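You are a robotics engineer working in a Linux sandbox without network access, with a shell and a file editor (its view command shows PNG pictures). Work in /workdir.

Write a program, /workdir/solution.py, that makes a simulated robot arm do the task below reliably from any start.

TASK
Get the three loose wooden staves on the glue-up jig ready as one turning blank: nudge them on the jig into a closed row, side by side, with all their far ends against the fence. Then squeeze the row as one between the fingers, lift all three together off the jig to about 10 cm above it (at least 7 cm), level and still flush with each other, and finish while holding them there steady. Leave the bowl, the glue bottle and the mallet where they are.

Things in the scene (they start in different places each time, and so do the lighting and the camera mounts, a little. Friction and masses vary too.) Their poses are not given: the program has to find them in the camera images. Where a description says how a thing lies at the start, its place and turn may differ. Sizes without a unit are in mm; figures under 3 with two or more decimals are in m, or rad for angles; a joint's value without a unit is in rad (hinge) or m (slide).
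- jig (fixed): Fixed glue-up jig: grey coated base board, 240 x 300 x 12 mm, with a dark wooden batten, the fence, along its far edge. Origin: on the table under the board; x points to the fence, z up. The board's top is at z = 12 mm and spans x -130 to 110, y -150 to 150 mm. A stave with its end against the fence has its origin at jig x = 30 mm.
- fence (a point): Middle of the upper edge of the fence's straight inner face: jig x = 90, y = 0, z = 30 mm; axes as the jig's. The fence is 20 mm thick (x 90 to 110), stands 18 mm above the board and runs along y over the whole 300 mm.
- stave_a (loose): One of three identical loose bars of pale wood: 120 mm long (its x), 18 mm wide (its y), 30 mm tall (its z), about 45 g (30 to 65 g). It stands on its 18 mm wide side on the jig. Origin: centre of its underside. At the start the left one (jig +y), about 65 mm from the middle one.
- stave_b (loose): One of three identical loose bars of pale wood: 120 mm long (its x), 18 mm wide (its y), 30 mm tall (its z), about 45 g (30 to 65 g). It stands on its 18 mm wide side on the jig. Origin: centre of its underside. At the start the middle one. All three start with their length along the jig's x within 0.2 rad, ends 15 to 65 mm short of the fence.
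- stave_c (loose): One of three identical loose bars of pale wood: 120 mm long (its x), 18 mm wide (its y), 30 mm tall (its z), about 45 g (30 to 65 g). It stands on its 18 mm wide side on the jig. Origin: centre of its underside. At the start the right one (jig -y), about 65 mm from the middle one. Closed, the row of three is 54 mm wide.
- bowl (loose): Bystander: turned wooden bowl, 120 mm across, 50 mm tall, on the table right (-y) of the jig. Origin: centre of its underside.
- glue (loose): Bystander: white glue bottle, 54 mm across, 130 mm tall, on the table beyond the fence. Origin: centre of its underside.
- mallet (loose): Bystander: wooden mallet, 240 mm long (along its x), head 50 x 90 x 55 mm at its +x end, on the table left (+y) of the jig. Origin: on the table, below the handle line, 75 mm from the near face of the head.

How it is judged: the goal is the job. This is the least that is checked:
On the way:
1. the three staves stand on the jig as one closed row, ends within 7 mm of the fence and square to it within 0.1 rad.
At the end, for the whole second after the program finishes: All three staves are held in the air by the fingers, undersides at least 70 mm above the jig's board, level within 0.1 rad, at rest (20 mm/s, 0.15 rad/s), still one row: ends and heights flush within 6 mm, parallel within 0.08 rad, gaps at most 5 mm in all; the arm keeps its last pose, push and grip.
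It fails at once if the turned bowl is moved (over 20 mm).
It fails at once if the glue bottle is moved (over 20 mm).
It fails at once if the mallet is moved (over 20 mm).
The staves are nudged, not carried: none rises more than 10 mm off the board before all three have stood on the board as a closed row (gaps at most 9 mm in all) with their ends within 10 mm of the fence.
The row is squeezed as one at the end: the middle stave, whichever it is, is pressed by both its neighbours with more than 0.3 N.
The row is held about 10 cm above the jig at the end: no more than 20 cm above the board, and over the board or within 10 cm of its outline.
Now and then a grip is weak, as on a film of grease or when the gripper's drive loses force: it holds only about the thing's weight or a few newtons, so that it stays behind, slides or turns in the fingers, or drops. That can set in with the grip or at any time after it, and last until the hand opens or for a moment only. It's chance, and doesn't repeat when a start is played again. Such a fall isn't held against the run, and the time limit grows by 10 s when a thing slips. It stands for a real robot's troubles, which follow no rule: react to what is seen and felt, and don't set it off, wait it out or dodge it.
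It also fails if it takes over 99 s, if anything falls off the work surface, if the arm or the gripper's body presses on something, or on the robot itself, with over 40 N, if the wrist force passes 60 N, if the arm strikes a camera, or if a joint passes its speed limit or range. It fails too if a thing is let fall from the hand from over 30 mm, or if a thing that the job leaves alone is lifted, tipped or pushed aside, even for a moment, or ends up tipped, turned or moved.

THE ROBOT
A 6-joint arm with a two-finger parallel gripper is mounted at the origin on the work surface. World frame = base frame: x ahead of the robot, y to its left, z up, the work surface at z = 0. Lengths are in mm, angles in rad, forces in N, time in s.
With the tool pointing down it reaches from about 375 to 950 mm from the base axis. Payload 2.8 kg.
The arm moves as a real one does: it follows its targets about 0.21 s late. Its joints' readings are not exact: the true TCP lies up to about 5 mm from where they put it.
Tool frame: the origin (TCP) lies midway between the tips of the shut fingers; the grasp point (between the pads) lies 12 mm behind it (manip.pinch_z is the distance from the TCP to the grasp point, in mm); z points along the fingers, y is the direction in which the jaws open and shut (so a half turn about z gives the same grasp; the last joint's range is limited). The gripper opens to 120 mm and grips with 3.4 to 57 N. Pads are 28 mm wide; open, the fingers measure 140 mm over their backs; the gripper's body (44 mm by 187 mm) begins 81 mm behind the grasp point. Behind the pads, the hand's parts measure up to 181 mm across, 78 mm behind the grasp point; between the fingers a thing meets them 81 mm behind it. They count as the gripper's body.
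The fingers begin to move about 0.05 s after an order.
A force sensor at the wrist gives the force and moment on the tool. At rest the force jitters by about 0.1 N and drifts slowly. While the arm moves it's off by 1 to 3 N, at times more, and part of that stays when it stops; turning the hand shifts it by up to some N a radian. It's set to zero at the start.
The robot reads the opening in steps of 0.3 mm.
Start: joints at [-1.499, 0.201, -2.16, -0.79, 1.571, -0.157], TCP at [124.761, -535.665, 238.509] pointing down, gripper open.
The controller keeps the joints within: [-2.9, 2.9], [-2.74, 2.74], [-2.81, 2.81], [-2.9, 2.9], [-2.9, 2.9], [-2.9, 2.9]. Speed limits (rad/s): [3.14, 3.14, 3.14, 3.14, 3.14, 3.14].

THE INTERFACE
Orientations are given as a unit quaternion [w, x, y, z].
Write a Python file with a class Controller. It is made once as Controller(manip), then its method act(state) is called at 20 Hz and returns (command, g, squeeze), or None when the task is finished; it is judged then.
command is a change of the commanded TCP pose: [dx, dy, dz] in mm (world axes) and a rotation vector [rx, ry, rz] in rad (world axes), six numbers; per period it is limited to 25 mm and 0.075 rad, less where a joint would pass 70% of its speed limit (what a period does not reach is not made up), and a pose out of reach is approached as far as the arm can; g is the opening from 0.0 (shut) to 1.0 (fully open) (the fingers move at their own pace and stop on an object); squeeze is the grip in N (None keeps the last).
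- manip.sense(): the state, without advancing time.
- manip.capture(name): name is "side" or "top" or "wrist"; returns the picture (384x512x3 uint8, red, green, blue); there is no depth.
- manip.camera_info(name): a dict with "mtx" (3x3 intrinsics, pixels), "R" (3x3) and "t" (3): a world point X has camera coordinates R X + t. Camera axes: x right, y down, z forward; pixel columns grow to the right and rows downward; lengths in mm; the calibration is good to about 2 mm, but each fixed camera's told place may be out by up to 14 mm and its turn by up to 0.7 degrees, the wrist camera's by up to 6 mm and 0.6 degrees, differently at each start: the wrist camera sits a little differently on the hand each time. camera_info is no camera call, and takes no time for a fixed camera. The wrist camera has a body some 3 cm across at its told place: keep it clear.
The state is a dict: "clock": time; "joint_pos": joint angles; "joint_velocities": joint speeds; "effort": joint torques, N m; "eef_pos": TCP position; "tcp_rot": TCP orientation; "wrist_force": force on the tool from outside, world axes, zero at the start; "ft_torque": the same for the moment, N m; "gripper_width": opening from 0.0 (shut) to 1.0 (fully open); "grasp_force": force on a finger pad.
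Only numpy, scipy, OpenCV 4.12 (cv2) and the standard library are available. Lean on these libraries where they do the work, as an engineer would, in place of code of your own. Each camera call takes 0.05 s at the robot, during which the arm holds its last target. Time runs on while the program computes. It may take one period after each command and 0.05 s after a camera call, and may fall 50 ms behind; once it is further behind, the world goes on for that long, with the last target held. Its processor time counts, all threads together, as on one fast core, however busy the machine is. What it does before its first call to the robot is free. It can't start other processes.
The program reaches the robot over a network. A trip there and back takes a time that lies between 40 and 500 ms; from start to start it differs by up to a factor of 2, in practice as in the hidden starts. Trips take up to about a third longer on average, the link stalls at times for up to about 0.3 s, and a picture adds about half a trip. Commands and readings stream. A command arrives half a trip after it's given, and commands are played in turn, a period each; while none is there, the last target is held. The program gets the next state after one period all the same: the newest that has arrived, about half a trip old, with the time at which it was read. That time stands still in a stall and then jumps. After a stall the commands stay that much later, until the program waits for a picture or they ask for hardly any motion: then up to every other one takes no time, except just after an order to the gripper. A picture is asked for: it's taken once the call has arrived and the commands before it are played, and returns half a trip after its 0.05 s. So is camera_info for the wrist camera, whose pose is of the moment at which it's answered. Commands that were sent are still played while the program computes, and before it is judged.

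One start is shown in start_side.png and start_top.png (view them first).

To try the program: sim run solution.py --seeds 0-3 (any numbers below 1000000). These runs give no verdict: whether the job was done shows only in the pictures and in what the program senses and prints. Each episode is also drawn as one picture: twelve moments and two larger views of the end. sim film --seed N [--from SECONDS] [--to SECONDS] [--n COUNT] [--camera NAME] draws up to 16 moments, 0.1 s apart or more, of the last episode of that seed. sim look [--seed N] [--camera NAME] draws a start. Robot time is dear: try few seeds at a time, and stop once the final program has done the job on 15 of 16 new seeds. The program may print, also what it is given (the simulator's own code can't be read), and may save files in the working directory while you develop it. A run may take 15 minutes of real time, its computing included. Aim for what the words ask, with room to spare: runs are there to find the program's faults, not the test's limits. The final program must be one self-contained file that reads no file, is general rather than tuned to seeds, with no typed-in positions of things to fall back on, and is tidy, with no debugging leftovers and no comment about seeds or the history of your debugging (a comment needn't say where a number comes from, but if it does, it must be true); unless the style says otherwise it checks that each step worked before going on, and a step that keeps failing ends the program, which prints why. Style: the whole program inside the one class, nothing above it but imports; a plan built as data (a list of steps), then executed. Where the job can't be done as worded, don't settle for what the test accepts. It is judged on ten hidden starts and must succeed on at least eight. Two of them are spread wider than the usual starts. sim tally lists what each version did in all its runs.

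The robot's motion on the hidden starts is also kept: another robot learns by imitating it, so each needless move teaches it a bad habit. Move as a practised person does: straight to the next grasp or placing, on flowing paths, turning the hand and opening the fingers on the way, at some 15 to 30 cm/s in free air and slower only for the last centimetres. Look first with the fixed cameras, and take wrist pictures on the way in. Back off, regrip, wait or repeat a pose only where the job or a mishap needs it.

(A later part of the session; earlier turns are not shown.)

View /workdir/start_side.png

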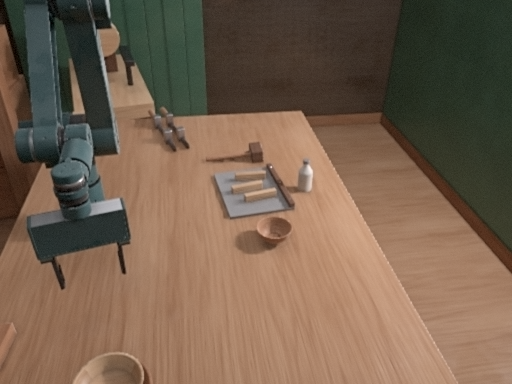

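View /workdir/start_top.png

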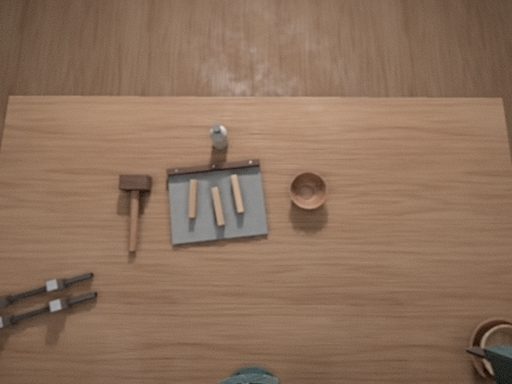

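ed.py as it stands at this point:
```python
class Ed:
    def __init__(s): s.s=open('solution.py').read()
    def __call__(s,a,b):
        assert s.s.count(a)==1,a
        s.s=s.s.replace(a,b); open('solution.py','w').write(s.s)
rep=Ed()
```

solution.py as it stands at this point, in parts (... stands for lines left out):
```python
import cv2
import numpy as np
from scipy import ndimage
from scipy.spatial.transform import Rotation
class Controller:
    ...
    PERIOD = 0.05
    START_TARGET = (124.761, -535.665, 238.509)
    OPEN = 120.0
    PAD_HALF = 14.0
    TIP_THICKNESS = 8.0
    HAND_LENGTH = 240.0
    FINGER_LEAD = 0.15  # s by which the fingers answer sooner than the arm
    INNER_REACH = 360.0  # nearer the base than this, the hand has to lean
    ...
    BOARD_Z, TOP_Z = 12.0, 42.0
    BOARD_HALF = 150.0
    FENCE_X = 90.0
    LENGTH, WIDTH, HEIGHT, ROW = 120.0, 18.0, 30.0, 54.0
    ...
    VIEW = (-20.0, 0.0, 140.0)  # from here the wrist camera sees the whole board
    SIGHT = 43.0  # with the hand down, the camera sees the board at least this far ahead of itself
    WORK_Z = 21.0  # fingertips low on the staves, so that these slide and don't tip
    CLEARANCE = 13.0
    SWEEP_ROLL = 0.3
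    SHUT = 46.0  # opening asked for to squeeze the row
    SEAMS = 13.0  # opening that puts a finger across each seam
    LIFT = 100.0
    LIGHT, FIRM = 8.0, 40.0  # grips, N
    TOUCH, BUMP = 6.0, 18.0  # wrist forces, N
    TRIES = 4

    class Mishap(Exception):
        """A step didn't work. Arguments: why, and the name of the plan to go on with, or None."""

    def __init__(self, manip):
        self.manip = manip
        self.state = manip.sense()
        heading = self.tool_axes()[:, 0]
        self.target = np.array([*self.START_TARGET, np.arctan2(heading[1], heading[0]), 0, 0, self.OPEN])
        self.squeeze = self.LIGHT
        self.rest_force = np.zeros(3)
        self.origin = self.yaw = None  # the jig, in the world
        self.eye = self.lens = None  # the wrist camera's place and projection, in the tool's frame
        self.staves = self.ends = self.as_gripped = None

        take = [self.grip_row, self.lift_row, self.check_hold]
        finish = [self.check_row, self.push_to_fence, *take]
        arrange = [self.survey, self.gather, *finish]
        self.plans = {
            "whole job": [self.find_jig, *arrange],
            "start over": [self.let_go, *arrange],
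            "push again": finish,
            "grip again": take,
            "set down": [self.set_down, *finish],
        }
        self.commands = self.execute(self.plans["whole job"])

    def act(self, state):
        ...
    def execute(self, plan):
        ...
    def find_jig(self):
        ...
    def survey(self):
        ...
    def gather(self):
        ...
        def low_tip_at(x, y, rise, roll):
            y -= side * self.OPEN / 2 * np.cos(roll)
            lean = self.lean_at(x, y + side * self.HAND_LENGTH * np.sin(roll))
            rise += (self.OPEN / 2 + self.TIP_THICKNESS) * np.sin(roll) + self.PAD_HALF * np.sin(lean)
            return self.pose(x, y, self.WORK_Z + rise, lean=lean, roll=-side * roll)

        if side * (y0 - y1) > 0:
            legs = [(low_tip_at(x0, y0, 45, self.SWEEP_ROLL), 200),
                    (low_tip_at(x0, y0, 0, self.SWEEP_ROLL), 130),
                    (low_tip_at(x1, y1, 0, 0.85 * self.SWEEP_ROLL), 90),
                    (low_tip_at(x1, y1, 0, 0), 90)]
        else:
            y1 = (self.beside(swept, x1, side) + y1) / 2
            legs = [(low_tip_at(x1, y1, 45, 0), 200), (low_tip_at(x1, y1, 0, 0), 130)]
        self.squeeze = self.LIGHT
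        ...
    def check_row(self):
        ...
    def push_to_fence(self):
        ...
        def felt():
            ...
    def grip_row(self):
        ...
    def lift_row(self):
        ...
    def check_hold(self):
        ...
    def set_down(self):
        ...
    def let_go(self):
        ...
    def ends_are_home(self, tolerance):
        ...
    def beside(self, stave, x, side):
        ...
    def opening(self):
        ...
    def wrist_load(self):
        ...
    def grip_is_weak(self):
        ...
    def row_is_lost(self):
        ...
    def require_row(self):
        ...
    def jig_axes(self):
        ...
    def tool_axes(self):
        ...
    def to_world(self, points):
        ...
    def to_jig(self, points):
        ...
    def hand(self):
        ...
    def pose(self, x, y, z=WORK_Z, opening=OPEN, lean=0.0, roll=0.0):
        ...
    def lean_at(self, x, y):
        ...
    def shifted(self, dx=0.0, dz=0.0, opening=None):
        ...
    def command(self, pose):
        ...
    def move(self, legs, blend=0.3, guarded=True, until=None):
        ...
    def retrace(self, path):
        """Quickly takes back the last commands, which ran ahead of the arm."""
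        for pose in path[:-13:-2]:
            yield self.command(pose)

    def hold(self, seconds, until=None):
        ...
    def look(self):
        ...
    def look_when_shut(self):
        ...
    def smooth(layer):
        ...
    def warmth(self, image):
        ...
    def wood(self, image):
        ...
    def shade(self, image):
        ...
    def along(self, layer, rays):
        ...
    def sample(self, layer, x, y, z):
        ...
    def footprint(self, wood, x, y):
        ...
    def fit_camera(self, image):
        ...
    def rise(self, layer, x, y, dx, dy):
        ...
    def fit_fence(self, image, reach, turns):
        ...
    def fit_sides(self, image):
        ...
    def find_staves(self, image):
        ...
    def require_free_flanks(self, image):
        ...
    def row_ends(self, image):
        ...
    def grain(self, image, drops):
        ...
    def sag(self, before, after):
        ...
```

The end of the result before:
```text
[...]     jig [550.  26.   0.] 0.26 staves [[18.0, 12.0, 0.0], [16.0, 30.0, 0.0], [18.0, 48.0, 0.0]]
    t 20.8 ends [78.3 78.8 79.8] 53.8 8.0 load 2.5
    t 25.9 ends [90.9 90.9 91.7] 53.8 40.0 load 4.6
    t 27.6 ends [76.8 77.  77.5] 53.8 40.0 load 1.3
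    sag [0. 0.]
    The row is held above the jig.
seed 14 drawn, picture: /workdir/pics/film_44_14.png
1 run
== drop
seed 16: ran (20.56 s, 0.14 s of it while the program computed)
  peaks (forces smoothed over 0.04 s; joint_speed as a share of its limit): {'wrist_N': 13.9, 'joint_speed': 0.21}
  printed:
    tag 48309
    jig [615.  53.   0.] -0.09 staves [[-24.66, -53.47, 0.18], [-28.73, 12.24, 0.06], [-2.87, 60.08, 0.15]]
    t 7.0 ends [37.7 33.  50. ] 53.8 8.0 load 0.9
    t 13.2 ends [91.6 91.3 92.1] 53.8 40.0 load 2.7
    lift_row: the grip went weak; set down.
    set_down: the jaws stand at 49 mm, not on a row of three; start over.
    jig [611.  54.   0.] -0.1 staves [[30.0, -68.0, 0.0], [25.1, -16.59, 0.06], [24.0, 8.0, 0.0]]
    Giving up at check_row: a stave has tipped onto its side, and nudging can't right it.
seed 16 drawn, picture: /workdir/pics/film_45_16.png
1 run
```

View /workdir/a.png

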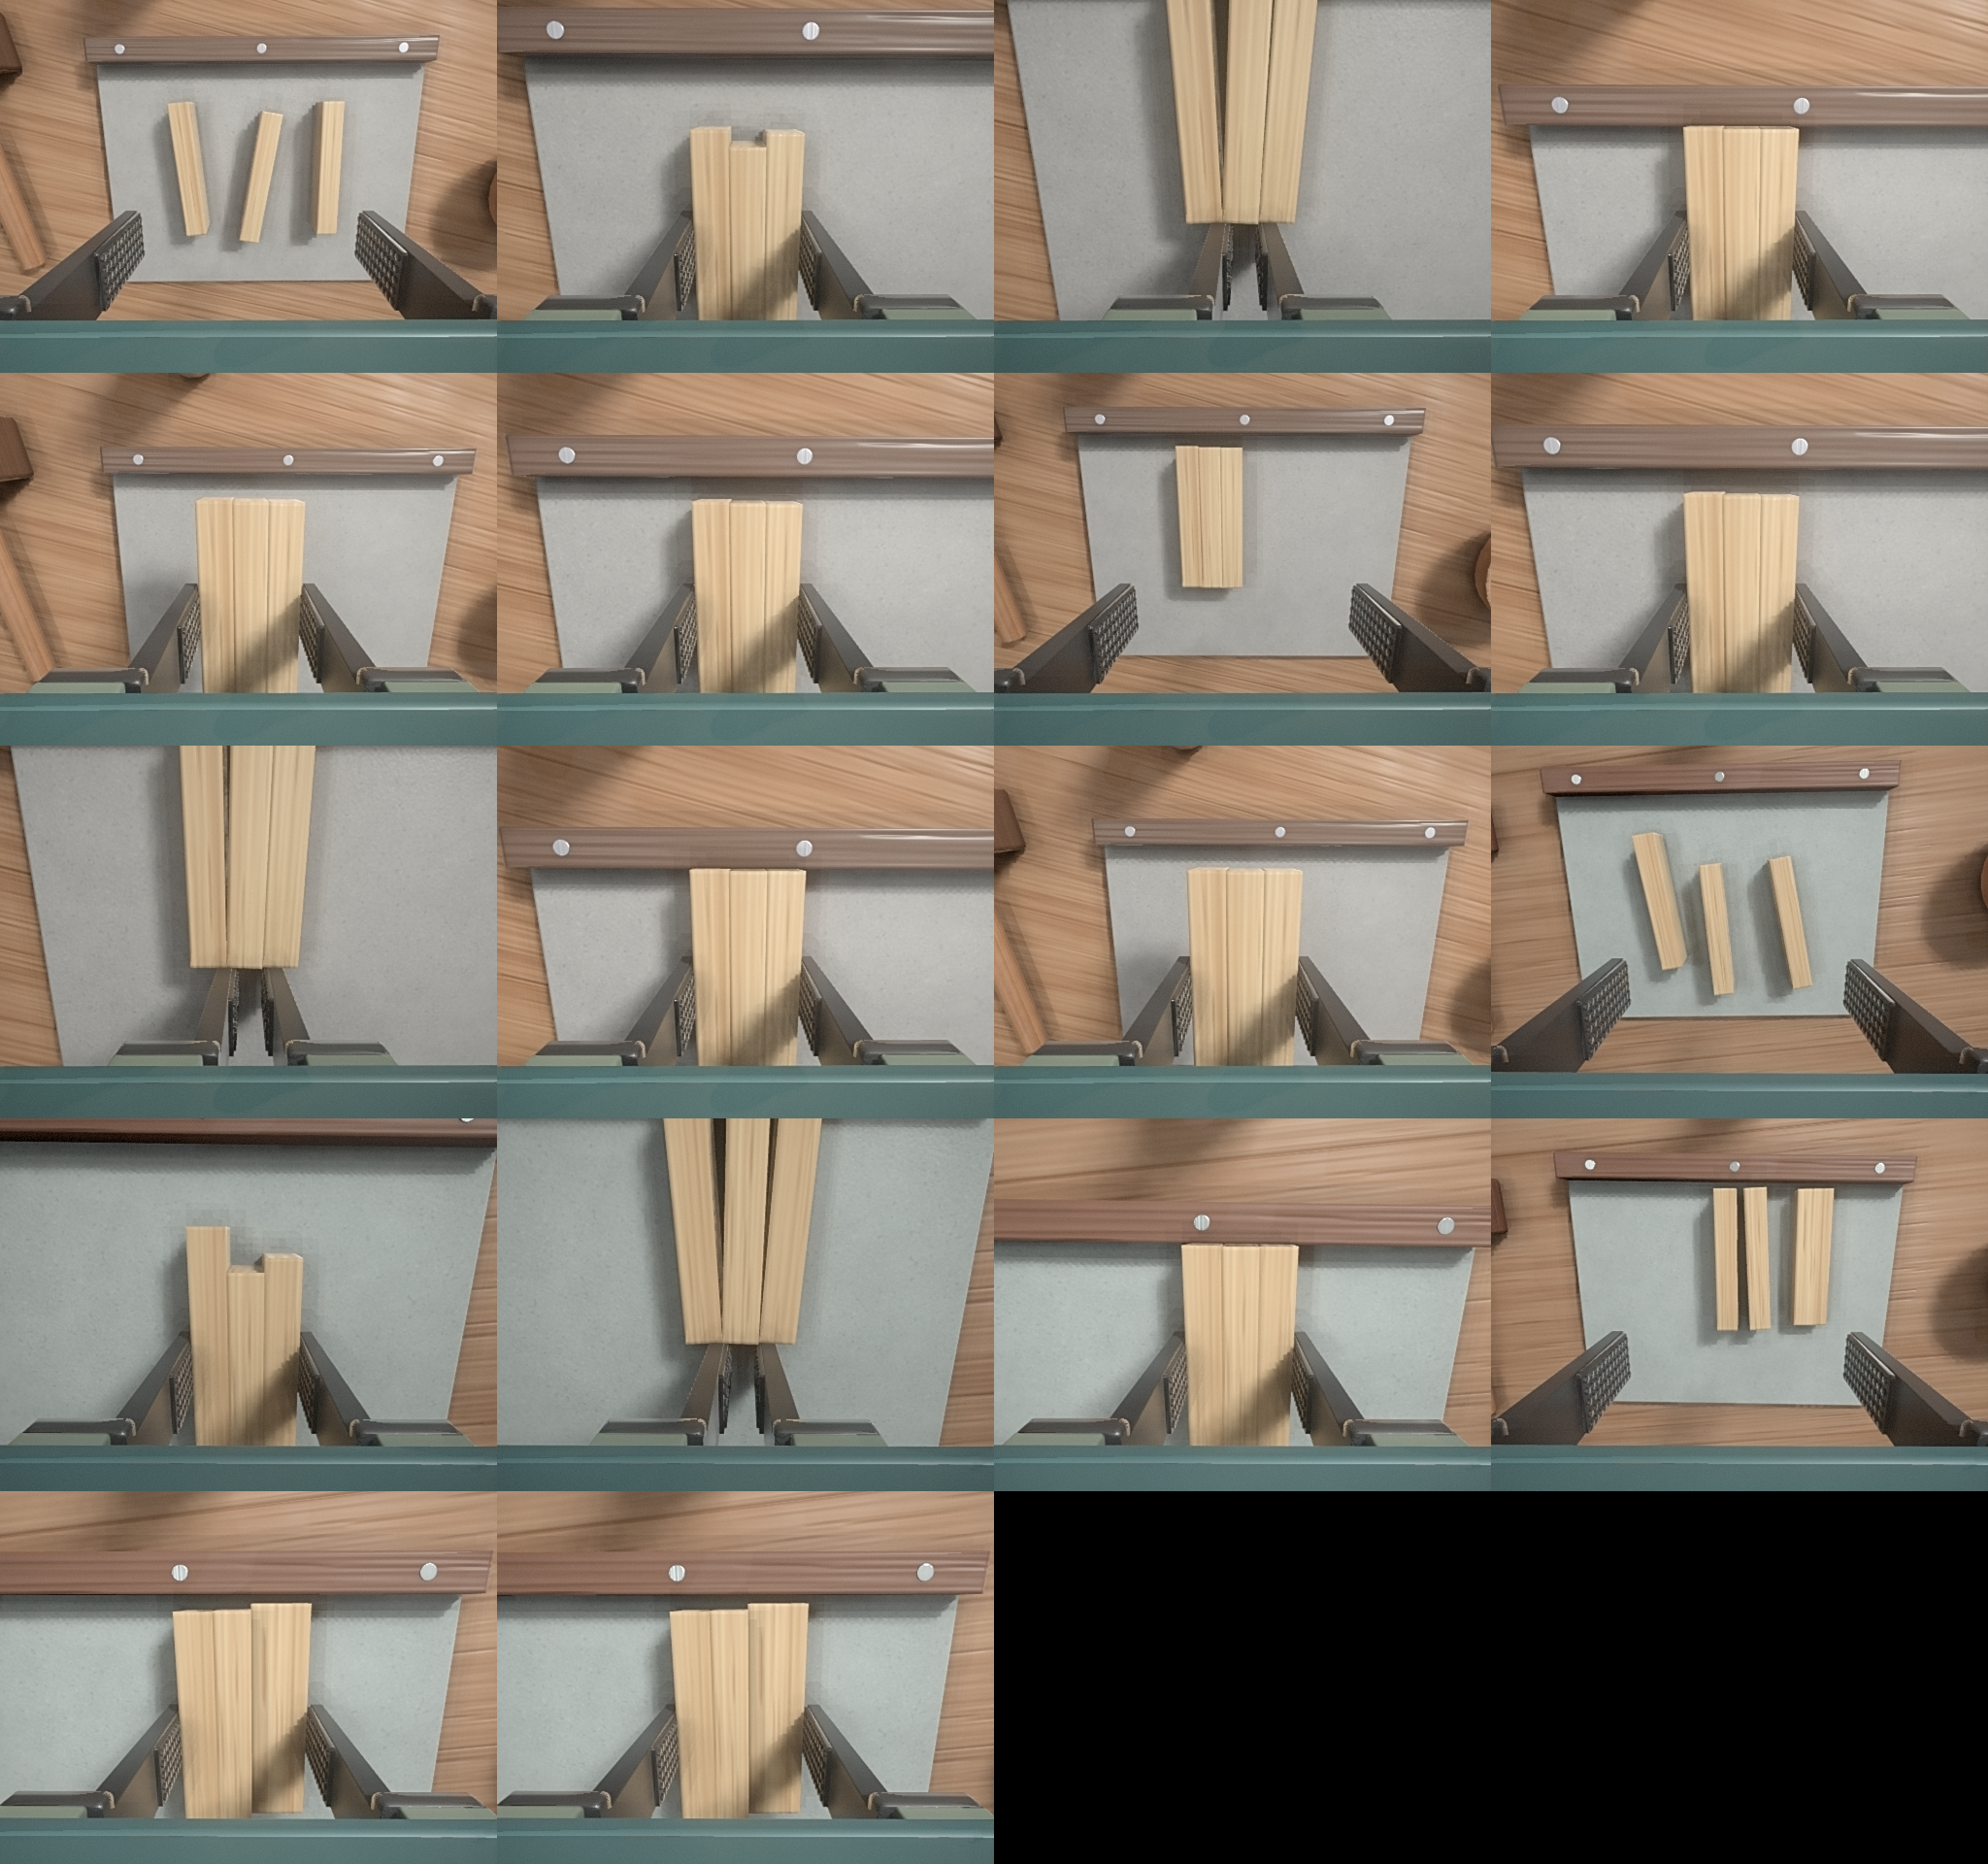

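```bash
cd /workdir; python3 - <<'E'
from ed import rep
rep("LIGHT, FIRM = 8.0, 40.0","LOOSE, LIGHT, FIRM = 5.0, 8.0, 40.0")
rep('''        self.squeeze = self.LIGHT
        yield from self.move([(self.pose(x, y, min''','''        self.squeeze = self.LOOSE
        yield from self.move([(self.pose(x, y, min''')
rep("path[:-13:-2]","path[:-13:-1]");rep("Quickly takes back","Takes back")
E
cat solution.py; sim run solution.py --seeds 100-107
```

```text
import cv2
import numpy as np
from scipy import ndimage
from scipy.spatial.transform import Rotation


class Controller:
    """Nudges three staves into a row against the fence, then lifts them as one blank.

    The staves start wider apart than the jaws open, so the hand comes down rolled: the
    low finger sweeps one outer stave inwards until the high finger can drop beyond the
    other. Shutting the jaws closes the row. The fingers then push it home from behind,
    one on each seam, and take it by the middle.

    Lengths are in mm and places are in the jig's frame unless said otherwise. A pose is
    [x, y, z, yaw, lean, roll, opening] in the world; a stave is [x, y, turn].
    """

    # Robot
    PERIOD = 0.05
    START_TARGET = (124.761, -535.665, 238.509)
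    OPEN = 120.0
    PAD_HALF = 14.0
    TIP_THICKNESS = 8.0
    HAND_LENGTH = 240.0
    FINGER_LEAD = 0.15  # s by which the fingers answer sooner than the arm
    INNER_REACH = 360.0  # nearer the base than this, the hand has to lean

    # Jig and staves
    BOARD_Z, TOP_Z = 12.0, 42.0
    BOARD_HALF = 150.0
    FENCE_X = 90.0
    LENGTH, WIDTH, HEIGHT, ROW = 120.0, 18.0, 30.0, 54.0

    # Technique
    VIEW = (-20.0, 0.0, 140.0)  # from here the wrist camera sees the whole board
    SIGHT = 43.0  # with the hand down, the camera sees the board at least this far ahead of itself
    WORK_Z = 21.0  # fingertips low on the staves, so that these slide and don't tip
    CLEARANCE = 13.0
    SWEEP_ROLL = 0.3
    SHUT = 46.0  # opening asked for to squeeze the row
    SEAMS = 13.0  # opening that puts a finger across each seam
    LIFT = 100.0
    LOOSE, LIGHT, FIRM = 5.0, 8.0, 40.0  # grips, N
    TOUCH, BUMP = 6.0, 18.0  # wrist forces, N
    TRIES = 4

    class Mishap(Exception):
        """A step didn't work. Arguments: why, and the name of the plan to go on with, or None."""

    def __init__(self, manip):
        self.manip = manip
        self.state = manip.sense()
        heading = self.tool_axes()[:, 0]
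        self.target = np.array([*self.START_TARGET, np.arctan2(heading[1], heading[0]), 0, 0, self.OPEN])
        self.squeeze = self.LIGHT
        self.rest_force = np.zeros(3)
        self.origin = self.yaw = None  # the jig, in the world
        self.eye = self.lens = None  # the wrist camera's place and projection, in the tool's frame
        self.staves = self.ends = self.as_gripped = None

        take = [self.grip_row, self.lift_row, self.check_hold]
        finish = [self.check_row, self.push_to_fence, *take]
        arrange = [self.survey, self.gather, *finish]
        self.plans = {
            "whole job": [self.find_jig, *arrange],
            "start over": [self.let_go, *arrange],
            "push again": finish,
            "grip again": take,
            "set down": [self.set_down, *finish],
        }
        self.commands = self.execute(self.plans["whole job"])

    def act(self, state):
        self.state = state
        return next(self.commands, None)

    def execute(self, plan):
        """Yields the commands of the steps in turn; a mishap swaps in the plan it names."""
        todo, failed = list(plan), []
        while todo:
            step = todo.pop(0)
            try:
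                yield from step() or ()
            except self.Mishap as mishap:
                reason, remedy = mishap.args
                failed.append(step)
                if remedy is None or failed.count(step) == self.TRIES:
                    print(f"Giving up at {step.__name__}: {reason}.")
                    return
                print(f"{step.__name__}: {reason}; {remedy}.")
                todo = list(self.plans[remedy])
        print("The row is held above the jig.")

    # ---------------------------------------------------------------- steps

    def find_jig(self):
        """Finds the grey board in the top camera and notes how the wrist camera is mounted."""
        wrist = self.manip.camera_info("wrist")
        self.state = self.manip.sense()
        self.lens = wrist["mtx"] @ wrist["R"] @ self.tool_axes()
        self.eye = (-wrist["R"].T @ wrist["t"] - self.state["eef_pos"]) @ self.tool_axes()

        top, image = self.manip.camera_info("top"), self.manip.capture("top")
        eye, unproject = -top["R"].T @ top["t"], np.linalg.inv(top["mtx"] @ top["R"])
        warmth, lit = self.warmth(image), image[..., 1] > 50
        for limit in (0.09, 0.06, 0.12, 0.03):
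            grey = ((abs(warmth) < limit) & lit).astype(np.uint8)
            grey = cv2.morphologyEx(grey, cv2.MORPH_OPEN, np.ones((5, 5), np.uint8))
            for contour in cv2.findContours(grey, cv2.RETR_EXTERNAL, cv2.CHAIN_APPROX_SIMPLE)[0]:
                rays = np.c_[contour[:, 0], np.ones(len(contour))] @ unproject.T
                rim = eye + rays * (self.BOARD_Z - eye[2]) / rays[:, 2:]
                centre, size, angle = cv2.minAreaRect(rim[:, :2].astype(np.float32))
                # The bare part of the board is 220 x 300, centred 20 short of the origin.
                if np.allclose(sorted(size), (220, 300), atol=25):
                    self.yaw = np.radians((angle + 90 * (size[0] > size[1]) + 90) % 180 - 90)
                    self.origin = np.array([*centre, 0.0]) + 20 * self.jig_axes()[:, 0]
                    return
        raise self.Mishap("the top camera shows no jig", "whole job")

    def survey(self):
        """Comes in over the jig and measures it and the staves with the wrist camera."""
        view = self.pose(*self.VIEW)
        halfway = (self.target + view) / 2
        halfway[:2] *= max(1, (self.INNER_REACH + 50) / np.hypot(*halfway[:2]))
        yield from self.move([(halfway, 290), (view, 290)], blend=0.7)
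        image = self.look()
        self.rest_force = self.state["wrist_force"]
        self.fit_camera(image)
        self.fit_fence(image, reach=32, turns=np.linspace(-0.08, 0.08, 33))
        self.fit_sides(image)
        self.staves = self.find_staves(image)

    def gather(self):
        """Sweeps one outer stave inwards, straddles all three and shuts the jaws lightly."""
        right, middle, left = self.staves
        # Sweep the one that is more out of step, aslant, so that it ends up more abreast.
        side = 1 if abs(left[0] - middle[0]) > abs(right[0] - middle[0]) else -1
        swept, far = (left, right) if side > 0 else (right, left)
        travel = max(left[1] - right[1] + self.WIDTH + self.CLEARANCE - self.OPEN, 0)
        slack = np.array([6, 14 + 0.4 * travel])
        x0, x1 = swept[0] + np.clip((middle[0] + far[0]) / 2 - swept[0], -slack, slack)
        x1 = np.clip(x1, self.FENCE_X - self.eye[0] - self.SIGHT, self.FENCE_X - self.eye[0])
        y0 = self.beside(swept, x0, side)
        y1 = self.beside(far, x1, -side) + side * self.OPEN

        def low_tip_at(x, y, rise, roll):
            y -= side * self.OPEN / 2 * np.cos(roll)
            lean = self.lean_at(x, y + side * self.HAND_LENGTH * np.sin(roll))
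            rise += (self.OPEN / 2 + self.TIP_THICKNESS) * np.sin(roll) + self.PAD_HALF * np.sin(lean)
            return self.pose(x, y, self.WORK_Z + rise, lean=lean, roll=-side * roll)

        if side * (y0 - y1) > 0:
            legs = [(low_tip_at(x0, y0, 45, self.SWEEP_ROLL), 200),
                    (low_tip_at(x0, y0, 0, self.SWEEP_ROLL), 130),
                    (low_tip_at(x1, y1, 0, 0.85 * self.SWEEP_ROLL), 90),
                    (low_tip_at(x1, y1, 0, 0), 90)]
        else:
            y1 = (self.beside(swept, x1, side) + y1) / 2
            legs = [(low_tip_at(x1, y1, 45, 0), 200), (low_tip_at(x1, y1, 0, 0), 130)]
        self.squeeze = self.LIGHT
        yield from self.move([*legs, (self.pose(x1, y1 - side * self.OPEN / 2, opening=self.SHUT), 60)])

    def check_row(self):
        """With the jaws shut on the row, measures its ends and the fence from close by."""
        image = yield from self.look_when_shut()
        self.require_row()
        self.fit_fence(image, reach=9, turns=[0.0])
        self.ends = self.row_ends(image)

    def push_to_fence(self):
        """Slips back off the row and pushes on its near ends until the fence is felt."""
        if self.ends_are_home(2):
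            return
        x, y, _ = self.to_jig(self.target[:3])
        # Where the camera looks onto an end face, the edge it found may be the lower one.
        parallax = 0.22 * max(x + self.eye[0] - self.ends.min(), 0)
        rear = self.ends.min() - parallax - self.LENGTH
        lean = self.lean_at(rear - 2 * self.PAD_HALF, y)
        z = self.WORK_Z + self.PAD_HALF * np.sin(lean)
        nose = self.PAD_HALF / np.cos(lean) + (self.TOP_Z - z) * np.tan(lean)
        behind, home = rear - nose, self.FENCE_X - self.LENGTH - nose

        def felt():
            return self.wrist_load() > self.TOUCH

        yield self.command(self.shifted(opening=70))
        # The arm dips when it draws in quickly, hence the few mm of extra height.
        yield from self.move([(self.pose(x - 20, y, z + 4, 70), 160),
                              (self.pose(behind - 13, y, z + 4, 70, lean), 160),
                              (self.pose(behind - 15, y, z + 3, self.SEAMS, lean), 110),
                              (self.pose(home - 4, y, z, self.SEAMS, lean), 90),
                              (self.pose(home + 1, y, z, self.SEAMS, lean), 15)])
        yield from self.move([(self.shifted(dx=8), 2.5)], blend=0.1, until=felt)
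        if not felt():
            raise self.Mishap("the fence wasn't felt", "start over")
        # Fingers that opened while still on the ends would drag the outer staves apart.
        yield from self.move([(self.shifted(dx=-9), 70)], blend=0.1, guarded=False)
        self.require_free_flanks(self.look())

    def grip_row(self):
        """Opens, takes the row firmly by its middle and checks that it is flush at the fence."""
        middle, y = self.FENCE_X - self.LENGTH / 2, self.to_jig(self.target[:3])[1]
        wide = self.ROW + (34 if self.opening() < self.SHUT else 10)
        self.squeeze = self.FIRM
        yield from self.move([(self.shifted(opening=wide), 110),
                              (self.pose(middle, y, opening=wide), 160),
                              (self.pose(middle, y, opening=self.SHUT), 40)], guarded=False)
        image = yield from self.look_when_shut()
        self.require_row()
        self.ends = self.row_ends(image)
        if not self.ends_are_home(3.5):
            raise self.Mishap("the ends aren't all at the fence", "push again")
        if self.grip_is_weak():
            raise self.Mishap("the grip is weak", "grip again")
        self.as_gripped = image, self.ends - self.hand()[0]

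    def lift_row(self):
        """Lifts, drawing away from the fence so that the ends don't rub on it."""
        yield from self.move([(self.shifted(dx=-15, dz=self.LIFT), 150)], blend=0.5,
                             guarded=False, until=self.grip_is_weak)
        yield from self.hold(0.2, until=self.grip_is_weak)
        if self.grip_is_weak():
            raise self.Mishap("the grip went weak", "set down")

    def check_hold(self):
        """Checks that the row still sits in the hand as it did on the board."""
        image = self.look()
        self.require_row()
        if self.grip_is_weak():
            raise self.Mishap("the grip went weak", "set down")
        before, overhang = self.as_gripped
        slide = self.row_ends(image) - self.hand()[0] - overhang
        if abs(slide).max() > 2.5 or abs(self.sag(before, image)).max() > 2.5:
            raise self.Mishap("the row slipped in the fingers", "set down")

    def set_down(self):
        """Lowers the row in a grip light enough for the board to push it level again."""
        x, y, z = self.to_jig(self.target[:3])
        self.squeeze = self.LOOSE
        yield from self.move([(self.pose(x, y, min(z, self.WORK_Z + 25), self.SHUT), 150),
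                              (self.pose(x, y, opening=self.SHUT), 50)],
                             guarded=False, until=self.row_is_lost)
        self.require_row()

    def let_go(self):
        """Frees the fingers and rises clear of the staves."""
        opening = min(self.opening() + 16, self.OPEN)
        rise = max(self.TOP_Z + 50 - self.target[2], 0)
        yield from self.move([(self.shifted(dx=-3, opening=opening), 60),
                              (self.shifted(dx=-3, dz=rise, opening=opening), 150),
                              (self.shifted(dx=-3, dz=rise, opening=self.OPEN), 120)], guarded=False)

    def ends_are_home(self, tolerance):
        return max(self.FENCE_X, self.ends.max()) - self.ends.min() < tolerance

    def beside(self, stave, x, side):
        """The y at which a pad centred at x clears the stave's left (+1) or right (-1) flank."""
        slope = np.tan(stave[2])
        room = self.WIDTH / 2 + self.PAD_HALF * abs(slope) + self.CLEARANCE
        return stave[1] + slope * (x - stave[0]) + side * room

    # ---------------------------------------------------------------- touch

    def opening(self):
        return self.state["gripper_width"] * self.OPEN

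    def wrist_load(self):
        return np.linalg.norm(self.state["wrist_force"] - self.rest_force)

    def grip_is_weak(self):
        return self.state["grasp_force"] < self.FIRM / 3

    def row_is_lost(self):
        return abs(self.opening() - self.ROW) > 2.5

    def require_row(self):
        if np.isclose(self.opening() - self.ROW, (self.HEIGHT - self.WIDTH) * np.arange(1, 4), atol=0.8).any():
            raise self.Mishap("a stave has tipped onto its side, and nudging can't right it", None)
        if self.row_is_lost():
            raise self.Mishap(f"the jaws stand at {self.opening():.0f} mm, not on a row of three", "start over")

    # ---------------------------------------------------------------- frames and motion

    def jig_axes(self):
        return Rotation.from_euler("z", self.yaw).as_matrix()

    def tool_axes(self):
        return Rotation.from_quat(np.roll(self.state["tcp_rot"], -1)).as_matrix()

    def to_world(self, points):
        return np.asarray(points, float) @ self.jig_axes().T + self.origin

    def to_jig(self, points):
        return (points - self.origin) @ self.jig_axes()

    def hand(self):
        return self.to_jig(self.state["eef_pos"])

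    def pose(self, x, y, z=WORK_Z, opening=OPEN, lean=0.0, roll=0.0):
        return np.array([*self.to_world([x, y, z]), self.yaw, lean, roll, opening])

    def lean_at(self, x, y):
        """How far the fingers must point back towards the base to reach this place."""
        return np.clip((self.INNER_REACH - np.hypot(*self.to_world([x, y, 0])[:2])) / 200, 0, 0.45)

    def shifted(self, dx=0.0, dz=0.0, opening=None):
        """The present target, moved along the jig's axes."""
        pose = self.target.copy()
        pose[:3] += self.jig_axes() @ (dx, 0, dz)
        if opening is not None:
            pose[6] = opening
        return pose

    def command(self, pose):
        turn = Rotation.from_euler("ZYX", pose[3:6]) * Rotation.from_euler("ZYX", self.target[3:6]).inv()
        change = np.r_[pose[:3] - self.target[:3], turn.as_rotvec()]
        self.target = pose
        return change, float(np.clip(pose[6] / self.OPEN, 0, 1)), self.squeeze

    def move(self, legs, blend=0.3, guarded=True, until=None):
        """Flows through (pose, mm/s) legs, rounding starts, corners and stops over `blend` s."""
        poses = np.array([self.target] + [pose for pose, _ in legs])
        steps = np.diff(poses, axis=0)
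        lengths = np.maximum(np.linalg.norm(steps[:, :3], axis=1), abs(steps[:, 6]) / 2)
        spans = np.maximum(lengths / [speed for _, speed in legs], np.linalg.norm(steps[:, 3:6], axis=1) / 0.8)
        times = np.r_[0, np.cumsum(spans + 1e-6)]
        half = round(blend / 2 / self.PERIOD)
        ticks = np.arange(1 - half, np.ceil(times[-1] / self.PERIOD) + half + 1) * self.PERIOD
        path = np.column_stack([np.interp(ticks, times, column) for column in poses.T])
        window = np.hanning(2 * half + 3)
        path = ndimage.convolve1d(path, window / window.sum(), axis=0, mode="nearest")
        path[:, 6] = np.interp(ticks - self.FINGER_LEAD, times, poses[:, 6])
        for index, pose in enumerate(path):
            if until and until():
                return
            if guarded and self.wrist_load() > self.BUMP:
                yield from self.retrace(path[:index])
                raise self.Mishap("the hand met something", "start over")
            yield self.command(pose)

    def retrace(self, path):
        """Takes back the last commands, which ran ahead of the arm."""
        for pose in path[:-13:-1]:
            yield self.command(pose)

    def hold(self, seconds, until=None):
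        for _ in range(round(seconds / self.PERIOD)):
            if until and until():
                return
            yield self.command(self.target)

    # ---------------------------------------------------------------- wrist camera

    def look(self):
        image = self.manip.capture("wrist")
        self.state = self.manip.sense()
        return image

    def look_when_shut(self):
        """A picture with the jaws shut; they get a little longer if they aren't on the row yet."""
        yield from self.hold(0.1)
        image = self.look()
        if self.opening() > self.ROW + 0.5:
            yield from self.hold(0.4)
            image = self.look()
        return image

    @staticmethod
    def smooth(layer):
        return cv2.GaussianBlur(layer.astype(np.float32), (0, 0), 0.7)

    def warmth(self, image):
        """About 0 on the grey board and 0.2 on any wood, lit or shaded."""
        red, blue = self.smooth(image[..., 0]), self.smooth(image[..., 2])
        return (red - blue) / (red + blue + 1)

    def wood(self, image):
        """1 on wood and 0 on the board, going by colour."""
        return np.clip((self.warmth(image) - 0.04) / 0.12, 0, 1)

    def shade(self, image):
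        return np.log(self.smooth(image[..., 1]) + 10)

    def along(self, layer, rays):
        """A picture layer's values along a grid of sight lines given in the tool's axes."""
        spots = rays @ self.lens.T
        pixels = (spots[..., :2] / spots[..., 2:]).astype(np.float32)
        return cv2.remap(layer, pixels, None, cv2.INTER_LINEAR, borderMode=cv2.BORDER_REPLICATE)

    def sample(self, layer, x, y, z):
        """A picture layer's values at a grid of places."""
        points = self.to_world(np.stack(np.broadcast_arrays(x, y, z), -1))
        return self.along(layer, (points - self.state["eef_pos"]) @ self.tool_axes() - self.eye)

    def footprint(self, wood, x, y):
        """1 where a stave stands: there wood shows both at the board's height and at a stave's."""
        both = np.minimum(self.sample(wood, x, y, self.BOARD_Z), self.sample(wood, x, y, self.TOP_Z))
        return np.clip(2 * both - 0.7, 0, 1)

    def fit_camera(self, image):
        """Corrects the camera's place until the open fingertips' dark outline is where it belongs."""
        shade = self.shade(image)
        edges = [((14, 62, 0), (14, 67, 0), (0.8, 0, 0)),  # from, to, outwards
                 ((12, 60, 0), (-12, 60, 0), (0, -0.8, 0)),
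                 ((14, 68, -1), (14, 69, -30), (0.5, 0.5, 0))]
        points = np.vstack([np.linspace(a, b, 8) * (1, side, 1) for a, b, _ in edges for side in (1, -1)])
        out = np.vstack([np.tile(n, (8, 1)) * (1, side, 1) for _, _, n in edges for side in (1, -1)])
        for reach, count in ((9, 13j), (1.2, 9j)):
            eyes = self.eye + np.mgrid[(slice(-reach, reach, count),) * 3].reshape(3, -1).T
            rays = points - eyes[:, None]
            contrast = np.tanh(2 * (self.along(shade, rays + out) - self.along(shade, rays - out)))
            self.eye = eyes[contrast.mean(1).argmax()]

    def rise(self, layer, x, y, dx, dy):
        """The layer's mean rise across each line of places on the board, from -(dx, dy) to +(dx, dy)."""
        return (self.sample(layer, x + dx, y + dy, self.BOARD_Z)
                - self.sample(layer, x - dx, y - dy, self.BOARD_Z)).mean(1)

    def fit_fence(self, image, reach, turns):
        """Shifts and turns the jig's frame onto the foot of the fence."""
        shift, turn = (grid.reshape(-1, 1) for grid in np.meshgrid(np.linspace(-reach, reach, 65), turns))
        y = np.clip(self.hand()[1], -35, 35) + np.linspace(-110, 110, 40)
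        dark_wood = self.wood(image) - 0.5 * self.shade(image)
        score = sum(self.rise(dark_wood, self.FENCE_X + shift - turn * y, y, dx, 0) for dx in (1, 3)) / 2
        best = score.argmax()
        if score[best] < 0.25:
            raise self.Mishap("the wrist camera shows no fence", "start over")
        # Darkness tells the fence from the table, but its shadow blurs the foot: colour settles the place.
        near = self.FENCE_X + shift[best] + np.linspace(-3, 3, 31)[:, None]
        x = near[self.rise(self.warmth(image), near - turn[best] * y, y, 1.5, 0).argmax(), 0]
        foot = self.to_world([x, 0, 0])
        self.yaw += turn[best, 0]
        self.origin = foot - self.FENCE_X * self.jig_axes()[:, 0]

    def fit_sides(self, image):
        """Centres the jig's frame between the board's side edges."""
        wood, x, shift = self.wood(image), np.linspace(-10, 80, 20), np.arange(-35.0, 36)[:, None]
        score = sum(self.rise(wood, x, shift + side * self.BOARD_HALF, 0, 2 * side) for side in (1, -1))
        self.origin = self.to_world([0, shift[score.argmax(), 0], 0])

    def find_staves(self, image):
        """The three staves from right to left, whether or not they touch."""
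        cell = 2.0
        x, y = np.mgrid[-170:171:cell, -170:171:cell]
        on_board = (x > -127) & (x < self.FENCE_X) & (abs(y) < self.BOARD_HALF - 5)
        ground = self.footprint(self.wood(image), x, y) * on_board
        size = ground.shape[::-1]
        box = np.round(np.array([self.WIDTH, self.LENGTH - cell]) / cell).astype(int)
        staves = []
        for _ in range(3):
            fits = []
            for turn in np.linspace(-0.6, 0.6, 41):
                warp = cv2.getRotationMatrix2D((size[0] / 2, size[1] / 2), -np.degrees(turn), 1)
                turned = cv2.warpAffine(ground, warp, size)
                # Wood around the box counts against it, so a row is taken apart from its edge.
                _, score, _, spot = cv2.minMaxLoc(cv2.blur(turned, box) - 0.3 * cv2.blur(turned, box + 4))
                column, row = cv2.invertAffineTransform(warp) @ (*spot, 1)
                fits.append((score, x[0, 0] + row * cell, y[0, 0] + column * cell, turn))
            score, cx, cy, turn = max(fits)
            if score < 0.5:
                raise self.Mishap(f"only {len(staves)} staves are seen lying along the board", "start over")
            staves.append((cx, cy, turn))
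            local = (x - cx + 1j * (y - cy)) * np.exp(-1j * turn)
            ground[(abs(local.real) <= self.LENGTH / 2) & (abs(local.imag) <= self.WIDTH / 2)] = 0
        return np.array(sorted(staves, key=lambda stave: stave[1]))

    def require_free_flanks(self, image):
        """Checks that the row has stayed together, leaving the fingers a free way along it."""
        wood = self.wood(image)
        x, y = self.FENCE_X - self.LENGTH + np.arange(4.0, 70, 2), self.hand()[1]
        row = self.sample(wood, x, y + np.arange(-20.0, 21, 2)[:, None], self.TOP_Z)
        lanes = np.clip(y + np.r_[-54:-38, 39:55], 5 - self.BOARD_HALF, self.BOARD_HALF - 5)[:, None]
        if row.mean() < 0.8 or self.footprint(wood, x, lanes).mean() > 0.1:
            raise self.Mishap("the row came apart", "start over")

    def row_ends(self, image):
        """The x of the far end of each stave between the jaws."""
        hand = self.hand()
        top = hand[2] + self.TOP_Z - self.WORK_Z
        red, warmth = self.smooth(image[..., 0]), self.warmth(image)
        x = np.arange(hand[0] + 5, min(self.FENCE_X + 4, hand[0] + 105), 0.25)
        ends = []
        for lane in (-self.WIDTH, 0, self.WIDTH):
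            y = hand[1] + lane + np.linspace(-5, 5, 11)[:, None]
            pale = self.sample(red * np.clip(warmth / 0.15, 0, 1), x, y, top).mean(0)
            ends.append(x[ndimage.gaussian_filter1d(pale, 3, order=1).argmin()])
        return np.array(ends)

    def grain(self, image, drops):
        """The grain across the held row, at the pads and near the far end, were it to sit `drops` lower.

        Returns unit vectors, indexed by [drop, station]. The row's outline is left out,
        since what lies behind it changes.
        """
        drop, station, x, y = np.meshgrid(drops, (0, 44), np.linspace(-7, 7, 10), np.linspace(-22, 22, 128),
                                          indexing="ij")
        rays = np.stack([station + x, y, drop + self.WORK_Z - self.TOP_Z], -1) - self.eye
        shade = self.along(self.shade(image), rays.reshape(-1, *rays.shape[-2:]))
        stripes = np.diff(shade.reshape(drop.shape).mean(-2))
        stripes -= ndimage.gaussian_filter1d(stripes, 8)
        return stripes / (np.linalg.norm(stripes, axis=-1, keepdims=True) + 1e-9)

    def sag(self, before, after):
        """How far the row has sunk in the hand between two pictures, at the pads and near the far end."""
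        drops = np.arange(-12, 24, 0.5)
        likeness = (self.grain(before, [0]) * self.grain(after, drops)).sum(-1)
        return np.where(likeness.max(0) > 0.5, drops[likeness.argmax(0)], np.inf)
seed 100: ran (15.63 s, 0.07 s of it while the program computed)
  peaks (forces smoothed over 0.04 s; joint_speed as a share of its limit): {'wrist_N': 11.3, 'joint_speed': 0.22}
  printed:
    The row is held above the jig.
seed 101: ran (15.47 s, 0.07 s of it while the program computed)
  peaks (forces smoothed over 0.04 s; joint_speed as a share of its limit): {'wrist_N': 13.76, 'joint_speed': 0.21}
  printed:
    The row is held above the jig.
seed 102: ran (15.97 s, 0.07 s of it while the program computed)
  peaks (forces smoothed over 0.04 s; joint_speed as a share of its limit): {'wrist_N': 12.46, 'joint_speed': 0.23}
  printed:
    The row is held above the jig.
seed 103: ran (15.56 s, 0.08 s of it while the program computed)
  peaks (forces smoothed over 0.04 s; joint_speed as a share of its limit): {'wrist_N': 11.05, 'joint_speed': 0.28}
  printed:
    The row is held above the jig.
seed 104: ran (14.87 s, 0.07 s of it while the program computed)
  peaks (forces smoothed over 0.04 s; joint_speed as a share of its limit): {'wrist_N': 12.89, 'joint_speed': 0.22}
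  printed:
    The row is held above the jig.
seed 105: ran (16.18 s, 0.07 s of it while the program computed)
  peaks (forces smoothed over 0.04 s; joint_speed as a share of its limit): {'wrist_N': 15.44, 'joint_speed': 0.22}
  printed:
    The row is held above the jig.
seed 106: ran (15.07 s, 0.07 s of it while the program computed)
  peaks (forces smoothed over 0.04 s; joint_speed as a share of its limit): {'wrist_N': 10.35, 'joint_speed': 0.21}
  printed:
    The row is held above the jig.
seed 107: ran (15.23 s, 0.07 s of it while the program computed)
  peaks (forces smoothed over 0.04 s; joint_speed as a share of its limit): {'wrist_N': 9.94, 'joint_speed': 0.37}
  printed:
    The row is held above the jig.
seed 100 drawn, picture: /workdir/pics/film_53_100.png
seed 101 drawn, picture: /workdir/pics/film_53_101.png
seed 102 drawn, picture: /workdir/pics/film_53_102.png
seed 103 drawn, picture: /workdir/pics/film_53_103.png
seed 104 drawn, picture: /workdir/pics/film_53_104.png
seed 105 drawn, picture: /workdir/pics/film_53_105.png
seed 106 drawn, picture: /workdir/pics/film_53_106.png
seed 107 drawn, picture: /workdir/pics/film_53_107.png
8 run
```

```bash
cd /workdir; sim run solution.py --seeds 108-115; python3 - <<'E'
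import cv2,glob,numpy as np
I=[cv2.resize(cv2.imread(glob.glob('pics/film_*_%d.png'%s)[0])[675:],None,fx=.5,fy=.5,interpolation=cv2.INTER_AREA) for s in range(100,116)]
I+=[I[0]*0]*2
cv2.imwrite('a.png',np.vstack([np.hstack(I[i:i+3]) for i in range(0,18,3)]))
E
sim film --seed 107 --from 3.6 --to 14 --n 16 --camera wrist; cp $(ls -t pics/part_*_107.png|head -1) b.png; sim tally
```

View /workdir/a.png

View /workdir/b.png

```text
seed 108: ran (14.8 s, 0.07 s of it while the program computed)
  peaks (forces smoothed over 0.04 s; joint_speed as a share of its limit): {'wrist_N': 13.17, 'joint_speed': 0.22}
  printed:
    The row is held above the jig.
seed 109: ran (15.95 s, 0.07 s of it while the program computed)
  peaks (forces smoothed over 0.04 s; joint_speed as a share of its limit): {'wrist_N': 14.54, 'joint_speed': 0.22}
  printed:
    The row is held above the jig.
seed 110: ran (15.45 s, 0.07 s of it while the program computed)
  peaks (forces smoothed over 0.04 s; joint_speed as a share of its limit): {'wrist_N': 13.15, 'joint_speed': 0.24}
  printed:
    The row is held above the jig.
seed 111: ran (14.98 s, 0.08 s of it while the program computed)
  peaks (forces smoothed over 0.04 s; joint_speed as a share of its limit): {'wrist_N': 16.18, 'joint_speed': 0.26}
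  printed:
    The row is held above the jig.
seed 112: ran (16.12 s, 0.07 s of it while the program computed)
  peaks (forces smoothed over 0.04 s; joint_speed as a share of its limit): {'wrist_N': 13.04, 'joint_speed': 0.22}
  printed:
    The row is held above the jig.
seed 113: ran (16.5 s, 0.07 s of it while the program computed)
  peaks (forces smoothed over 0.04 s; joint_speed as a share of its limit): {'wrist_N': 12.0, 'joint_speed': 0.21}
  printed:
    The row is held above the jig.
seed 114: ran (14.61 s, 0.07 s of it while the program computed)
  peaks (forces smoothed over 0.04 s; joint_speed as a share of its limit): {'wrist_N': 10.65, 'joint_speed': 0.26}
  printed:
    The row is held above the jig.
seed 115: ran (15.93 s, 0.07 s of it while the program computed)
  peaks (forces smoothed over 0.04 s; joint_speed as a share of its limit): {'wrist_N': 11.71, 'joint_speed': 0.23}
  printed:
    The row is held above the jig.
seed 108 drawn, picture: /workdir/pics/film_61_108.png
seed 109 drawn, picture: /workdir/pics/film_61_109.png
seed 110 drawn, picture: /workdir/pics/film_61_110.png
seed 111 drawn, picture: /workdir/pics/film_61_111.png
seed 112 drawn, picture: /workdir/pics/film_61_112.png
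seed 113 drawn, picture: /workdir/pics/film_61_113.png
seed 114 drawn, picture: /workdir/pics/film_61_114.png
seed 115 drawn, picture: /workdir/pics/film_61_115.png
8 run
picture: /workdir/pics/part_2_107.png
versions 1-4: 24 runs
version 5, dev.py: 6 runs, on seeds 0,5,8-11; peak wrist force 62 N, highest fall 0 mm, largest shift of a thing to be left alone 0 mm
version 6, dev.py: 1 runs, on seeds 11; peak wrist force 60 N, highest fall 0 mm, largest shift of a thing to be left alone 0 mm
version 7, dev.py: 6 runs, on seeds 11-16; peak wrist force 15 N, highest fall 0 mm, largest shift of a thing to be left alone 0 mm
version 8, dev_lean.py: 1 runs, on seeds 11; peak wrist force 11 N, highest fall 0 mm, largest shift of a thing to be left alone 0 mm
version 9, dev_behind.py: 1 runs, on seeds 12; peak wrist force 12 N, highest fall 0 mm, largest shift of a thing to be left alone 0 mm
version 10, dev_slip.py: 1 runs, on seeds 14; peak wrist force 10 N, highest fall 0 mm, largest shift of a thing to be left alone 0 mm
version 11, dev_drop.py: 1 runs, on seeds 15; peak wrist force 14 N, highest fall 8 mm, largest shift of a thing to be left alone 0 mm
version 12, dev_high.py: 1 runs, on seeds 16; peak wrist force 15 N, highest fall 63 mm, largest shift of a thing to be left alone 0 mm
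version 13, dev_behind.py: 1 runs, on seeds 12; peak wrist force 17 N, highest fall 0 mm, largest shift of a thing to be left alone 0 mm
version 14, dev_slip.py: 1 runs, on seeds 14; peak wrist force 17 N, highest fall 1 mm, largest shift of a thing to be left alone 0 mm
version 15, dev_drop.py: 1 runs, on seeds 16; peak wrist force 14 N, highest fall 20 mm, largest shift of a thing to be left alone 0 mm
version 16, solution.py as it stands: 16 runs, on seeds 100-115; peak wrist force 16 N, highest fall 0 mm, largest shift of a thing to be left alone 0 mm
```

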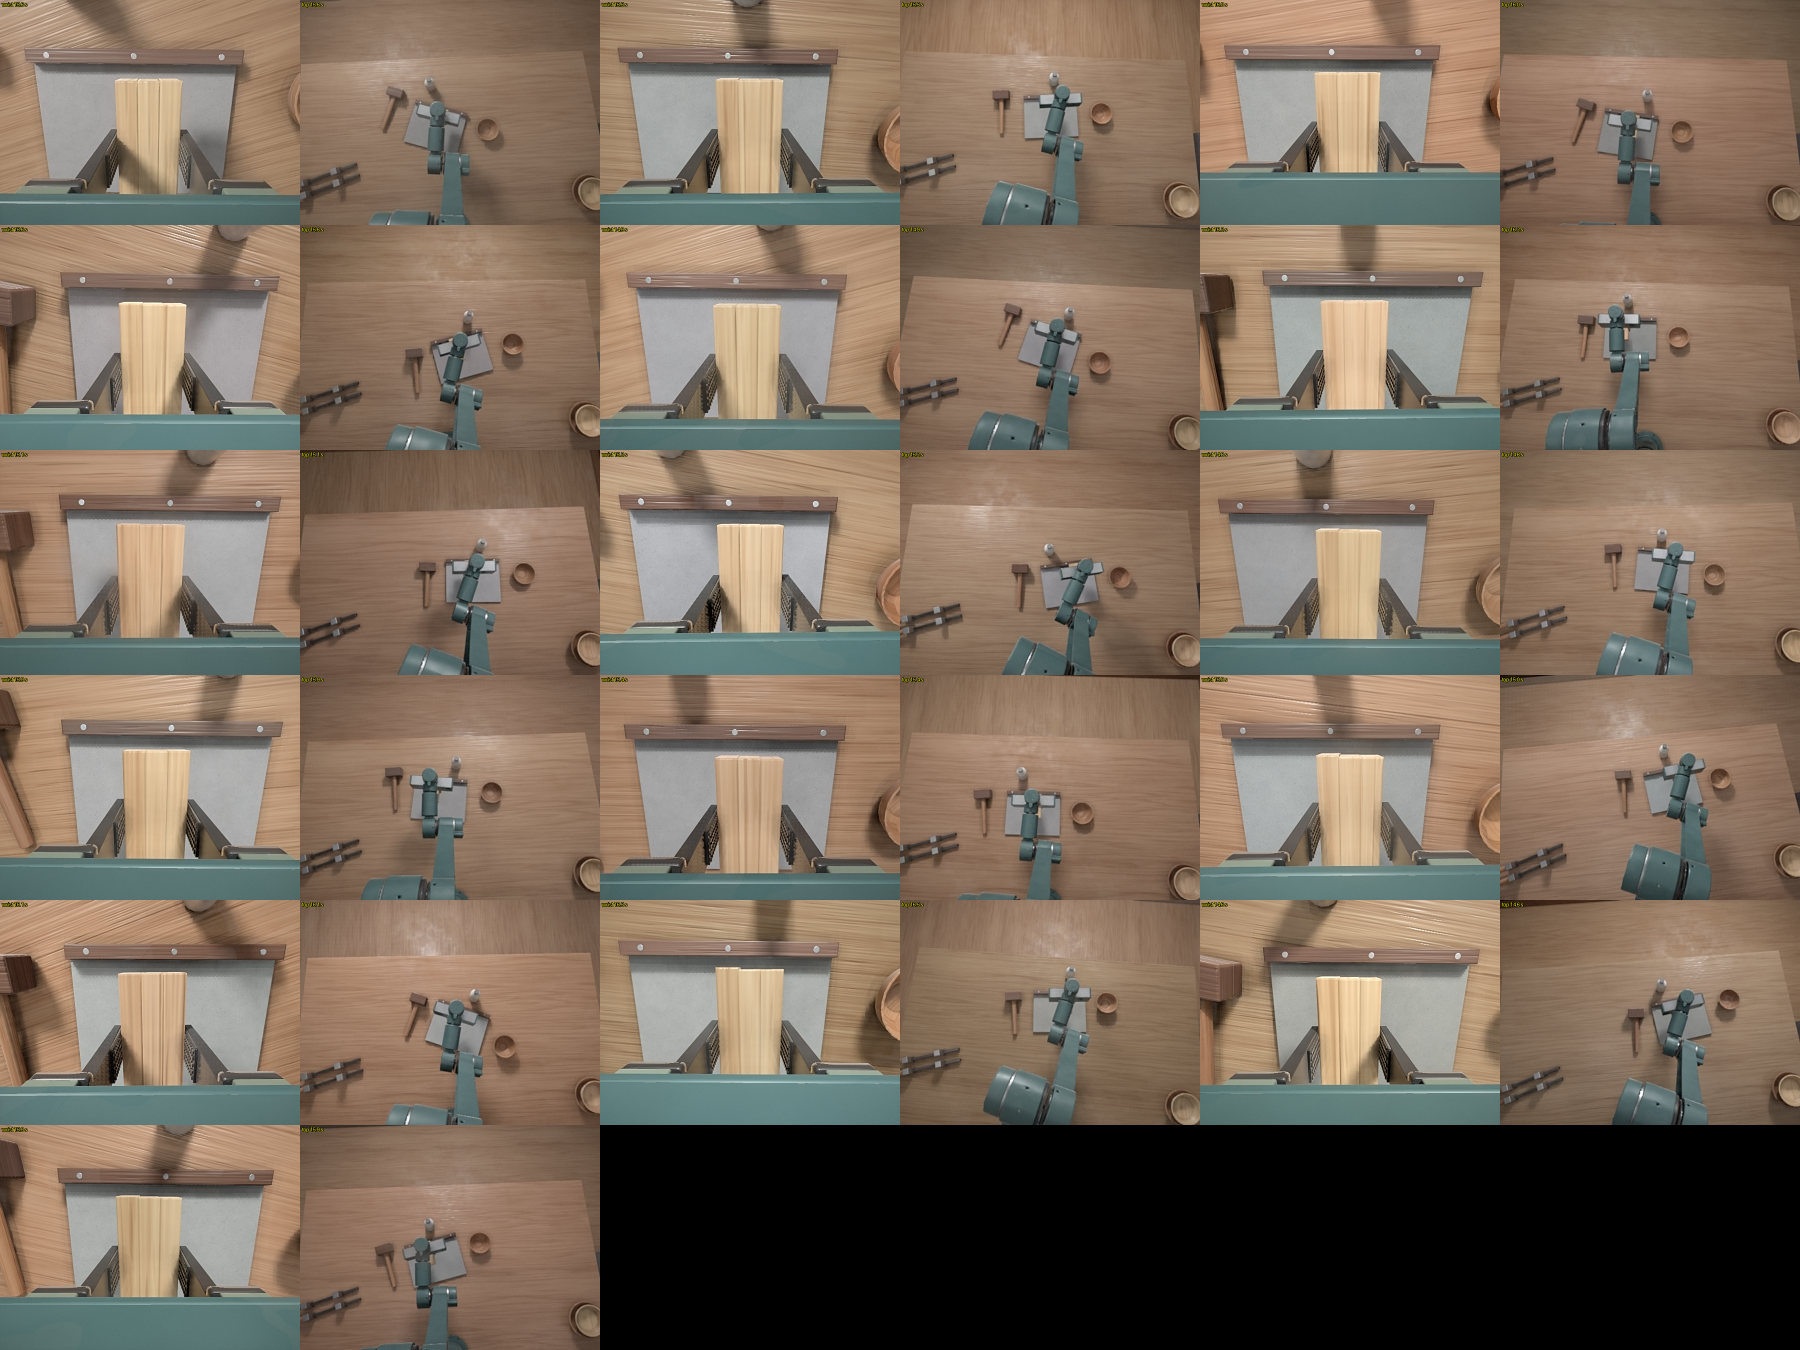

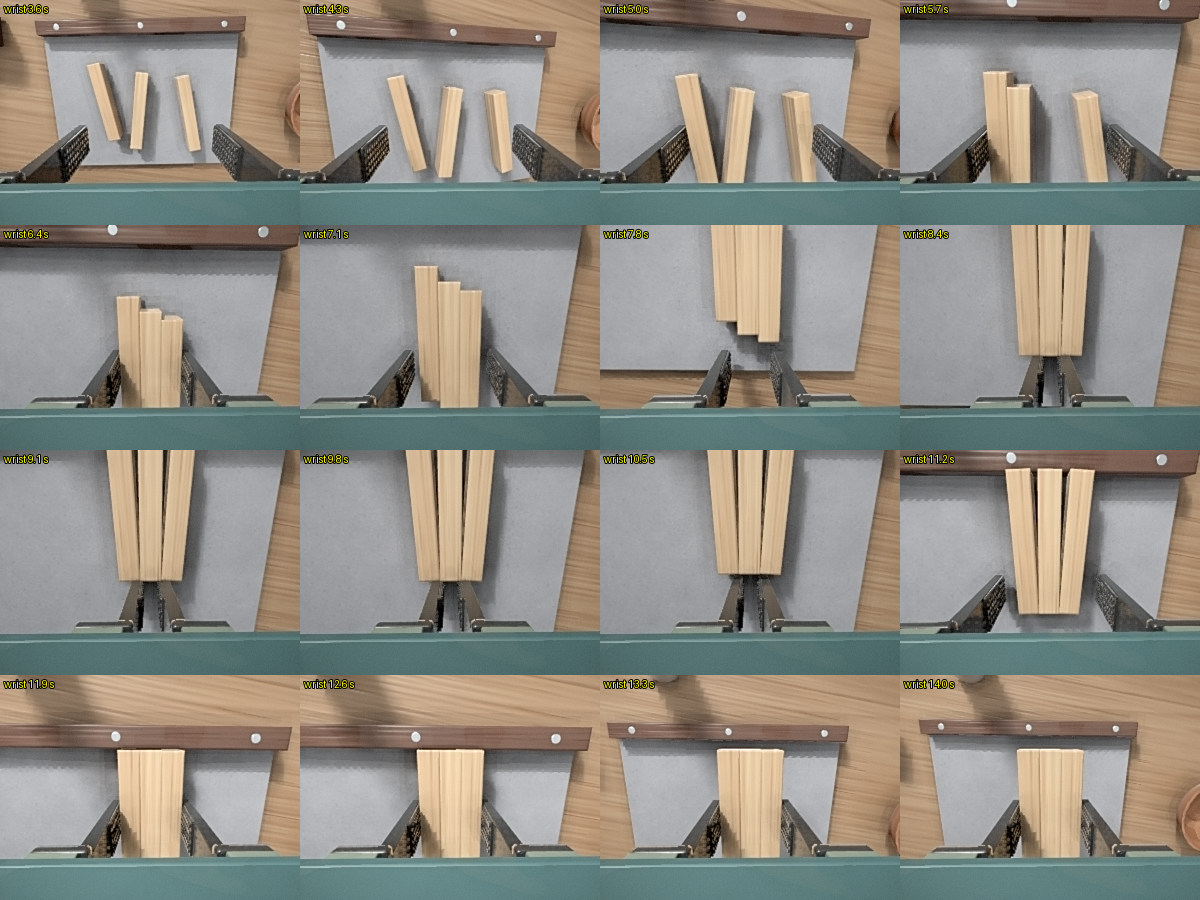

